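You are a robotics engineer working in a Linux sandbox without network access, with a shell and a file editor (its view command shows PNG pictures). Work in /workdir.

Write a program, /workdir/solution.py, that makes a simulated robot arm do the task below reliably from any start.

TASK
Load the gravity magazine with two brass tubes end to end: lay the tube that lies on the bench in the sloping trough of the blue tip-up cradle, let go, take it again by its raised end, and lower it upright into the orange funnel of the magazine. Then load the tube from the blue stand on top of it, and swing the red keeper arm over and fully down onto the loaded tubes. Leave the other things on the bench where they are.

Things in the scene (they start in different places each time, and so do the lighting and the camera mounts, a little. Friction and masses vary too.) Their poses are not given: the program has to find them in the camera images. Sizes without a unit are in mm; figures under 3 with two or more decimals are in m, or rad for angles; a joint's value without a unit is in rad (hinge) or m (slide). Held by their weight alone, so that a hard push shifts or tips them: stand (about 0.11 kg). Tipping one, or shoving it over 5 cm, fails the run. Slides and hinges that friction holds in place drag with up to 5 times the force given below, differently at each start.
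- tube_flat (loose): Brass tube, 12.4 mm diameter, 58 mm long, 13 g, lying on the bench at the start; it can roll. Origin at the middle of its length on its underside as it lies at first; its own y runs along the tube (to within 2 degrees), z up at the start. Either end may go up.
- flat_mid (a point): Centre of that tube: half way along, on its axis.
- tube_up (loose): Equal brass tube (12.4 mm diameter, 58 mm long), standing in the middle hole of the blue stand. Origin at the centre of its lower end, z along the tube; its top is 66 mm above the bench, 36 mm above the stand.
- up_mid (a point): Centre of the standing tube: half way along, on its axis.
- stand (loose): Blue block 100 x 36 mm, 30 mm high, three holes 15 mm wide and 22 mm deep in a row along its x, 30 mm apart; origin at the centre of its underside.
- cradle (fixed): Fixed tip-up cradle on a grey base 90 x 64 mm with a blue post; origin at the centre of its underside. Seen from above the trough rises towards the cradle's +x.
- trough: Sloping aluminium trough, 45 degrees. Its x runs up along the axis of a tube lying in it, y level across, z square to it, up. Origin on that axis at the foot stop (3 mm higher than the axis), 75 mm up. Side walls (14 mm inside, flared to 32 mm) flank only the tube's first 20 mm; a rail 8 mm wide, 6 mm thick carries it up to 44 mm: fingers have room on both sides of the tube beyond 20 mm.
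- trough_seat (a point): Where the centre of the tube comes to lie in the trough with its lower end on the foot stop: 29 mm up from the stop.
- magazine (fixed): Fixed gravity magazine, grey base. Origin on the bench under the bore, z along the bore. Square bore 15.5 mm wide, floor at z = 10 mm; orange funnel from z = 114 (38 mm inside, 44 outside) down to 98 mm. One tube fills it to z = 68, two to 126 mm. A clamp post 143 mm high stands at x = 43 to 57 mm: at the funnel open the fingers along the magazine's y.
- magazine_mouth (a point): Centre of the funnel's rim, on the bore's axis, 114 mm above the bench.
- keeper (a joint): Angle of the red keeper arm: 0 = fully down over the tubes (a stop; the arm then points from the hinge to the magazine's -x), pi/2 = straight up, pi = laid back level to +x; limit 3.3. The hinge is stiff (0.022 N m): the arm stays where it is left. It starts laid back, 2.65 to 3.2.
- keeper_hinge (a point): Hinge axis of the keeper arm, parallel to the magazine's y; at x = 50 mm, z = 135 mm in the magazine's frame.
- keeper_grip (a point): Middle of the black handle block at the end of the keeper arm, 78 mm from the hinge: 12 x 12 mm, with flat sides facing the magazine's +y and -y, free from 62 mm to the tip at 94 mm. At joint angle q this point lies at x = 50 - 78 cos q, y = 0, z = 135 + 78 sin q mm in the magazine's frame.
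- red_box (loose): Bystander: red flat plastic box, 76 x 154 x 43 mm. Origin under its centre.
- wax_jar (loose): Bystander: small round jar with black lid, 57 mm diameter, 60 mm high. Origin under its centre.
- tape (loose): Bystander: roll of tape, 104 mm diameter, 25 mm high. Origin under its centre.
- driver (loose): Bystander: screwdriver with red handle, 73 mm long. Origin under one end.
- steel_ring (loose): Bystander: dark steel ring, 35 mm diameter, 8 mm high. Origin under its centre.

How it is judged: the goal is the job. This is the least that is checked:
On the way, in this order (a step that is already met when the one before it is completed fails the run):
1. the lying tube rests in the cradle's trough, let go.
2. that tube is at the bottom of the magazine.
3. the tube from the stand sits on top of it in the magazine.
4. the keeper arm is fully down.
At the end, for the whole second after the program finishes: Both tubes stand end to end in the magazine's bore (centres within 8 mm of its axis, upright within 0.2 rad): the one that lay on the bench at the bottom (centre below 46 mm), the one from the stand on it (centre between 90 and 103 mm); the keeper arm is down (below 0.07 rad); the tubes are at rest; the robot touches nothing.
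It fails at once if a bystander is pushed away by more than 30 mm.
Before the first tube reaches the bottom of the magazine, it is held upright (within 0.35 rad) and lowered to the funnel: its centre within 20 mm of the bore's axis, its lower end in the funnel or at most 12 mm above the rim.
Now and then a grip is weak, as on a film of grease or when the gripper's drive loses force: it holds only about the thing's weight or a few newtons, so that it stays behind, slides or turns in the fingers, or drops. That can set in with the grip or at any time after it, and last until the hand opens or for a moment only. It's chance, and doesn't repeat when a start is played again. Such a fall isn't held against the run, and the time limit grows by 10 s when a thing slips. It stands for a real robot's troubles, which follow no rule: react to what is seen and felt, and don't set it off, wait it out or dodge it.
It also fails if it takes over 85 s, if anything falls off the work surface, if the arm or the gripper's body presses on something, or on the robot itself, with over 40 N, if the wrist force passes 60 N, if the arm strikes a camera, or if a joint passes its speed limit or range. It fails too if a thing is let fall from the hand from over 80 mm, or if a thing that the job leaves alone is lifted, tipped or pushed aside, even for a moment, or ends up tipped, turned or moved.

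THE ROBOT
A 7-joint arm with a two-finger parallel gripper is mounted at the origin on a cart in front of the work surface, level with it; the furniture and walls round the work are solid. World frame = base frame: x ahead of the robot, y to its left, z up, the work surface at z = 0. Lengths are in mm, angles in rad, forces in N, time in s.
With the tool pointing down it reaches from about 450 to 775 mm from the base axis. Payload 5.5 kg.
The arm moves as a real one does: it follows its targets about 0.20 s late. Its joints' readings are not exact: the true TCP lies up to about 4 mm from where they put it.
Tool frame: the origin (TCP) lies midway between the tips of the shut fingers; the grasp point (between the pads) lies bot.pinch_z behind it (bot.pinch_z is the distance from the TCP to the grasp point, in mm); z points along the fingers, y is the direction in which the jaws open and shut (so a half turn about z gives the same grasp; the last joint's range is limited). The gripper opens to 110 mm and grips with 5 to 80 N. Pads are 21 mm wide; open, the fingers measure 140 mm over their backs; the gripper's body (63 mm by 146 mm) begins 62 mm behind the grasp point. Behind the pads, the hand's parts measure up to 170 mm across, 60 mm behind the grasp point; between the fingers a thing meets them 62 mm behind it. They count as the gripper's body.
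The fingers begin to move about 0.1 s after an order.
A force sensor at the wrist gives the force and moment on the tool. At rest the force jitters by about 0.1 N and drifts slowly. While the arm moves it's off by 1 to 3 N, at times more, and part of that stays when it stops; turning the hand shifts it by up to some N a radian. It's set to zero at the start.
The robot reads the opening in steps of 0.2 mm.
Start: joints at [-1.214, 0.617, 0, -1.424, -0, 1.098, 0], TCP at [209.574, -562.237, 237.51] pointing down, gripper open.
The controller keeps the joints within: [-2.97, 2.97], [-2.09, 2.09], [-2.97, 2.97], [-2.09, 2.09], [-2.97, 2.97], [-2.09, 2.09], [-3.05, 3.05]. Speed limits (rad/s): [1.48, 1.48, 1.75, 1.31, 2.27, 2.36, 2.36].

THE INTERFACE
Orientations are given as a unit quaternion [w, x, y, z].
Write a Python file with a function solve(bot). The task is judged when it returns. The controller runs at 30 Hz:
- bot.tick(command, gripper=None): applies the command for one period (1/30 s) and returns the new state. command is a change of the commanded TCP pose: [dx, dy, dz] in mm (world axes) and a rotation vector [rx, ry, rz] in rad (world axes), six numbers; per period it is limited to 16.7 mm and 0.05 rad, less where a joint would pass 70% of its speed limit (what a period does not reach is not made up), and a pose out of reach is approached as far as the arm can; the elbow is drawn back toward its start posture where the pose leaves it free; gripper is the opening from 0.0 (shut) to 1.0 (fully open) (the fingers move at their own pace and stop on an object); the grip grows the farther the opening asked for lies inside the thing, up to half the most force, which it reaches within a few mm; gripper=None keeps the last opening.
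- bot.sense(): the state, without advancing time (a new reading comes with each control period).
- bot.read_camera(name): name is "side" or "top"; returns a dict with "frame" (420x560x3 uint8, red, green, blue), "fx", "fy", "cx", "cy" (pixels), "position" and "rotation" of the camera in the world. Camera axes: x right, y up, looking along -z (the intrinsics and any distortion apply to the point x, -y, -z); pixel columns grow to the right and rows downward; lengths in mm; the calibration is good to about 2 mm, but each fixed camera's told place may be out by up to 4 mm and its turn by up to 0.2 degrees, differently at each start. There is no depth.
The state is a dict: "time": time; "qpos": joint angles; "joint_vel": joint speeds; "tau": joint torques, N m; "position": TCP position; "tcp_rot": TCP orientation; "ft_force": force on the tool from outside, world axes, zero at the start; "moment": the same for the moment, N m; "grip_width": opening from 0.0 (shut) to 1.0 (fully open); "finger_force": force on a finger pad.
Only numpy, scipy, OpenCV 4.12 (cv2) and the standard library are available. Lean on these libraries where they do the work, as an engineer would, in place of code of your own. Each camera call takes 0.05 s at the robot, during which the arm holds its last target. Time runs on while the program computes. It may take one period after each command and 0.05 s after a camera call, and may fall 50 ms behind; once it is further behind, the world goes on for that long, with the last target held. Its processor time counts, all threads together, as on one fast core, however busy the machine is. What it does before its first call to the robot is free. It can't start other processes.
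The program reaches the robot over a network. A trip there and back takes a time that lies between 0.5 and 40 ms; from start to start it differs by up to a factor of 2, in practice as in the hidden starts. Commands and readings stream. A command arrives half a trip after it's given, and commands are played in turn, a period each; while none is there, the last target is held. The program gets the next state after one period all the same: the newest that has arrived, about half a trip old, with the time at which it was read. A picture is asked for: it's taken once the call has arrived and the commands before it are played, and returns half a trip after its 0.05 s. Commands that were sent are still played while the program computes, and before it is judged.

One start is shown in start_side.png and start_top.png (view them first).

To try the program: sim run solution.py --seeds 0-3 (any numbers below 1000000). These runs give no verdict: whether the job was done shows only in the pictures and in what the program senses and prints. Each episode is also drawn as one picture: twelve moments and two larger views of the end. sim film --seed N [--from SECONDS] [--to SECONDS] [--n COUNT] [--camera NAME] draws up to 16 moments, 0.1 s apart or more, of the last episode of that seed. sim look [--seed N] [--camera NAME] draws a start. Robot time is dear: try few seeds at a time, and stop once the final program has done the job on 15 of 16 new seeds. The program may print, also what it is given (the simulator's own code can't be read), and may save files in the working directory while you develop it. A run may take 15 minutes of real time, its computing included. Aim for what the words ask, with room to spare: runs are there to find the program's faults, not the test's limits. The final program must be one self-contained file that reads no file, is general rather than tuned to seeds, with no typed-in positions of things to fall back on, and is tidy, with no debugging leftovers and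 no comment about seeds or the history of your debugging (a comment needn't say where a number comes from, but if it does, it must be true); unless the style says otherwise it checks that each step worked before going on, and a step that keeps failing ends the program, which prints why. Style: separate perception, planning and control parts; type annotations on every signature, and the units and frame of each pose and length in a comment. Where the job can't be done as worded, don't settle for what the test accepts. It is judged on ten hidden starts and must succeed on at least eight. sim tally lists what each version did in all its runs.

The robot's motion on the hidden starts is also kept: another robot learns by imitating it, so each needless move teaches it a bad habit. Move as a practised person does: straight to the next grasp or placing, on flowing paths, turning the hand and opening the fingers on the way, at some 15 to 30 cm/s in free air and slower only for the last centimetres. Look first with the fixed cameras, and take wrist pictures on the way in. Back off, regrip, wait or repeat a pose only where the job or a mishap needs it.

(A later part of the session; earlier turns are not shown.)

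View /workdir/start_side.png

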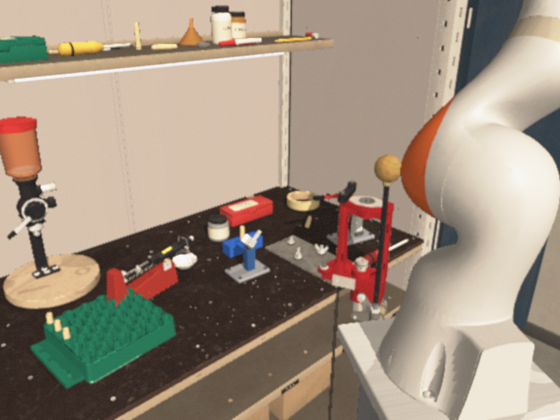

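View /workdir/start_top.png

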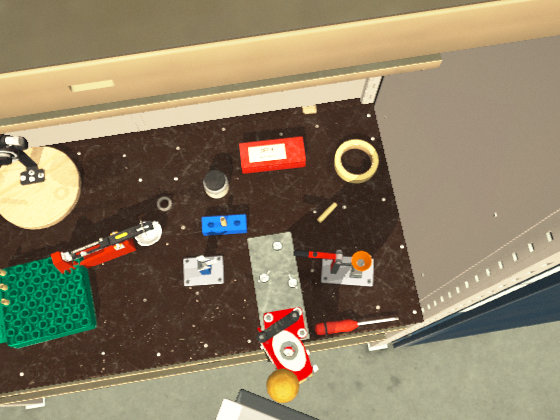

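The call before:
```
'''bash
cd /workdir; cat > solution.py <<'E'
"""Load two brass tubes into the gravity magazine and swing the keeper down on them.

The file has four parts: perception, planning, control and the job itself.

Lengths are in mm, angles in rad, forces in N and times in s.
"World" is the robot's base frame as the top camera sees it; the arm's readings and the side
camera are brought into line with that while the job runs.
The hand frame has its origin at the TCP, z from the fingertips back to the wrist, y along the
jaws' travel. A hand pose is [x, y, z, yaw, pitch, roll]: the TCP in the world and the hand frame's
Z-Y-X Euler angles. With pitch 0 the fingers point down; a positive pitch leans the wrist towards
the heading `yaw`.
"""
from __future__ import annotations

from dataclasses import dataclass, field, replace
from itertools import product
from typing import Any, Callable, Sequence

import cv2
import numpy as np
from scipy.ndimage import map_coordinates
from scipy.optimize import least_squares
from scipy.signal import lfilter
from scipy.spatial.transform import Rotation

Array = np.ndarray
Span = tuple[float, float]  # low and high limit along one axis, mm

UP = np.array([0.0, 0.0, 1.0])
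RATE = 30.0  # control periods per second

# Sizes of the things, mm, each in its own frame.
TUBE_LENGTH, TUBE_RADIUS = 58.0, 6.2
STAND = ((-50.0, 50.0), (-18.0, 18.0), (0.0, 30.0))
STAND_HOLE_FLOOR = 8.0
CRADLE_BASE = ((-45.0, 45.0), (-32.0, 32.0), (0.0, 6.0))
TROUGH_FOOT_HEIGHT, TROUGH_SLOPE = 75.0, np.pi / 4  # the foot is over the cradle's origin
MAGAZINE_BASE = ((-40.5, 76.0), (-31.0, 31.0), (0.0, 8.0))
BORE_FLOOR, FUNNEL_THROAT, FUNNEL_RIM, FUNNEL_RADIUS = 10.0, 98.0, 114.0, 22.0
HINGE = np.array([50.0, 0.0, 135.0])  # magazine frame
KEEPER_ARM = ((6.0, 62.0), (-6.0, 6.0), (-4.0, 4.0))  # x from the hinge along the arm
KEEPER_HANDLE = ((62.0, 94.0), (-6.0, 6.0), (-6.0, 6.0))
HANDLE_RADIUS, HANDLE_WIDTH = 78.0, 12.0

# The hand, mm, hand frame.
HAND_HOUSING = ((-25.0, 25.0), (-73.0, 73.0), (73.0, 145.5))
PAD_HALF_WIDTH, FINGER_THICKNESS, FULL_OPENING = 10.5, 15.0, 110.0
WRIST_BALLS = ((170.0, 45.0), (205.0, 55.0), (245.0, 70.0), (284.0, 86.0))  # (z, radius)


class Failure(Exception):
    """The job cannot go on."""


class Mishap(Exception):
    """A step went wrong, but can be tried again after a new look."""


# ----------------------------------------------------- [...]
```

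View /workdir/pics/c.png

```text
0 0.08 [483.45 312.77   2.01] [384.12 312.04  -1.03] [505.46  27.86   2.08] 2.89 [579.54  86.33] 0.99 5 [ 3.   -1.57]
1 0.07 [508.8  303.1    2.06] [405.81 280.37  -1.17] [500.83  -5.89   1.74] 2.99 [627.3   98.16] 0.78 5 [-1.61 -0.19]
2 0.07 [517.52 309.04   2.26] [414.73 298.02  -1.03] [516.95  -8.04   1.71] 3.23 [622.06  89.31] 1.4 5 [0. 0.]
3 0.06 [488.54 294.4    2.06] [386.98 288.65  -0.93] [489.4  -11.8    1.94] 2.7 [590.03  92.62] 1.07 5 [-0.8  -1.36]
4 0.06 [497.87 312.14   2.05] [380.76 306.65  -0.87] [522.86   3.75   1.73] 3.01 [619.24 111.03] 1.88 5 [ 0.18 -0.38]
5 0.08 [510.16 314.     1.96] [405.12 288.99  -0.95] [525.65  16.34   1.73] 2.77 [600.25  82.05] 2.56 5 [-0.79 -1.59]
6 0.07 [495.41 313.57   2.31] [365.87 311.76  -0.88] [498.25  16.44   1.9 ] 2.78 [608.06  96.76] 0.88 5 [-0.18 -1.4 ]
7 0.07 [501.09 295.41   1.97] [410.67 271.39  -0.9 ] [515.    21.38   1.79] 2.82 [628.13 104.69] 2.88 5 [-0.73 -0.57]
8 0.06 [514.84 311.57   2.13] [372.81 303.04  -1.09] [528.49  -8.89   1.76] 2.93 [583.37 102.45] 2.66 5 [-1.17  0.13]
9 0.07 [481.78 284.2    2.14] [367.65 314.06  -0.96] [500.96  19.9    1.84] 2.71 [578.63  60.31] 1.52 5 [-2.15 -3.56]
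10 0.07 [513.88 306.93   1.95] [401.33 298.49  -1.22] [494.26  23.59   1.83] 2.75 [590.22 103.97] 1.91 5 [-1.18  2.67]
11 0.07 [499.49 291.75   1.93] [384.26 289.56  -1.24] [499.1   23.79   2.01] 3.13 [587.97  91.7 ] 1.98 5 [ 2.11 -1.68]
12 0.07 [499.83 313.23   2.17] [390.31 309.33  -1.07] [521.36   1.62   2.05] 3.01 [584.96 100.7 ] 1.1 5 [ 1.5  -0.86]
13 0.06 [512.35 287.91   1.89] [378.06 302.98  -0.86] [496.49  24.84   1.77] 2.85 [599.2  112.19] 0.79 5 [-0.46 -0.12]
14 0.07 [498.75 294.21   2.17] [395.45 312.78  -0.86] [508.77 -13.66   2.  ] 3.06 [578.18  83.36] 2.81 5 [0.87 0.43]
15 0.06 [513.51 311.96   2.12] [371.62 305.44  -1.08] [515.55  19.38   1.72] 2.98 [594.4   75.49] 2.76 5 [1.03 0.31]
16 0.06 [482.51 294.42   1.88] [381.6  291.01  -0.93] [519.58 -10.94   1.85] 2.77 [600.45  94.41] 0.77 5 [ 1.62 -1.49]
17 0.07 [489.61 298.63   2.3 ] [394.59 303.2   -1.06] [503.65  16.51   1.73] 3.18 [613.08 101.04] 1.96 5 [ 0.43 -0.39]
18 0.07 [507.73 288.14   1.92] [364.77 306.43  -1.28] [509.31  -3.17   1.84] 3.01 [607.38  65.45] 1.03 5 [-0.65 -2.02]
19 0.06 [513.86 318.16   2.05] [402.69 310.33  -1.14] [505.41  27.33   1.73] 2.82 [598.8   89.71] 2.7 5 [ 1.01 -1.04]
20 0.07 [484.7  288.95   2.13] [412.81 278.8   -1.15] [489.04  -4.65   1.98] 2.72 [600.95  74.57] 2.67 4 [-1.35 -1.46]
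21 0.07 [509.73 296.16   2.34] [418.27 294.52  -0.82] [524.1   11.32   1.74] 2.99 [591.05  74.09] 1.19 5 [3.13 2.37]
22 0.07 [501.59 295.5    1.87] [409.89 277.39  -0.94] [517.35   6.5    1.74] 2.98 [604.21  95.29] 2.23 5 [-0.64  0.74]
23 0.06 [502.2  303.04   2.07] [414.92 307.57  -1.28] [500.98 -12.57   1.96] 2.91 [596.85  63.81] 2.68 4 [-0.06  0.01]
24 0.06 [505.6  312.51   2.32] [390.08 315.62  -0.93] [496.1    4.9    1.91] 3.0 [573.71  84.38] 0.76 1 [ 3.06 -2.46]
25 0.06 [487.62 307.05   2.02] [371.22 313.57  -1.24] [488.99 -20.05   1.85] 2.66 [601.67 102.65] 1.38 5 [-1.7  -1.52]
26 0.07 [487.22 303.73   2.32] [389.57 301.94  -1.02] [503.65  -6.61   1.99] 3.1 [599.64 109.38] 2.66 5 [ 0.94 -0.61]
27 0.06 [506.13 312.12   2.06] [398.37 276.66  -1.27] [517.02  -6.3    2.04] 3.23 [605.17 113.83] 2.09 5 [0.15 0.91]
```

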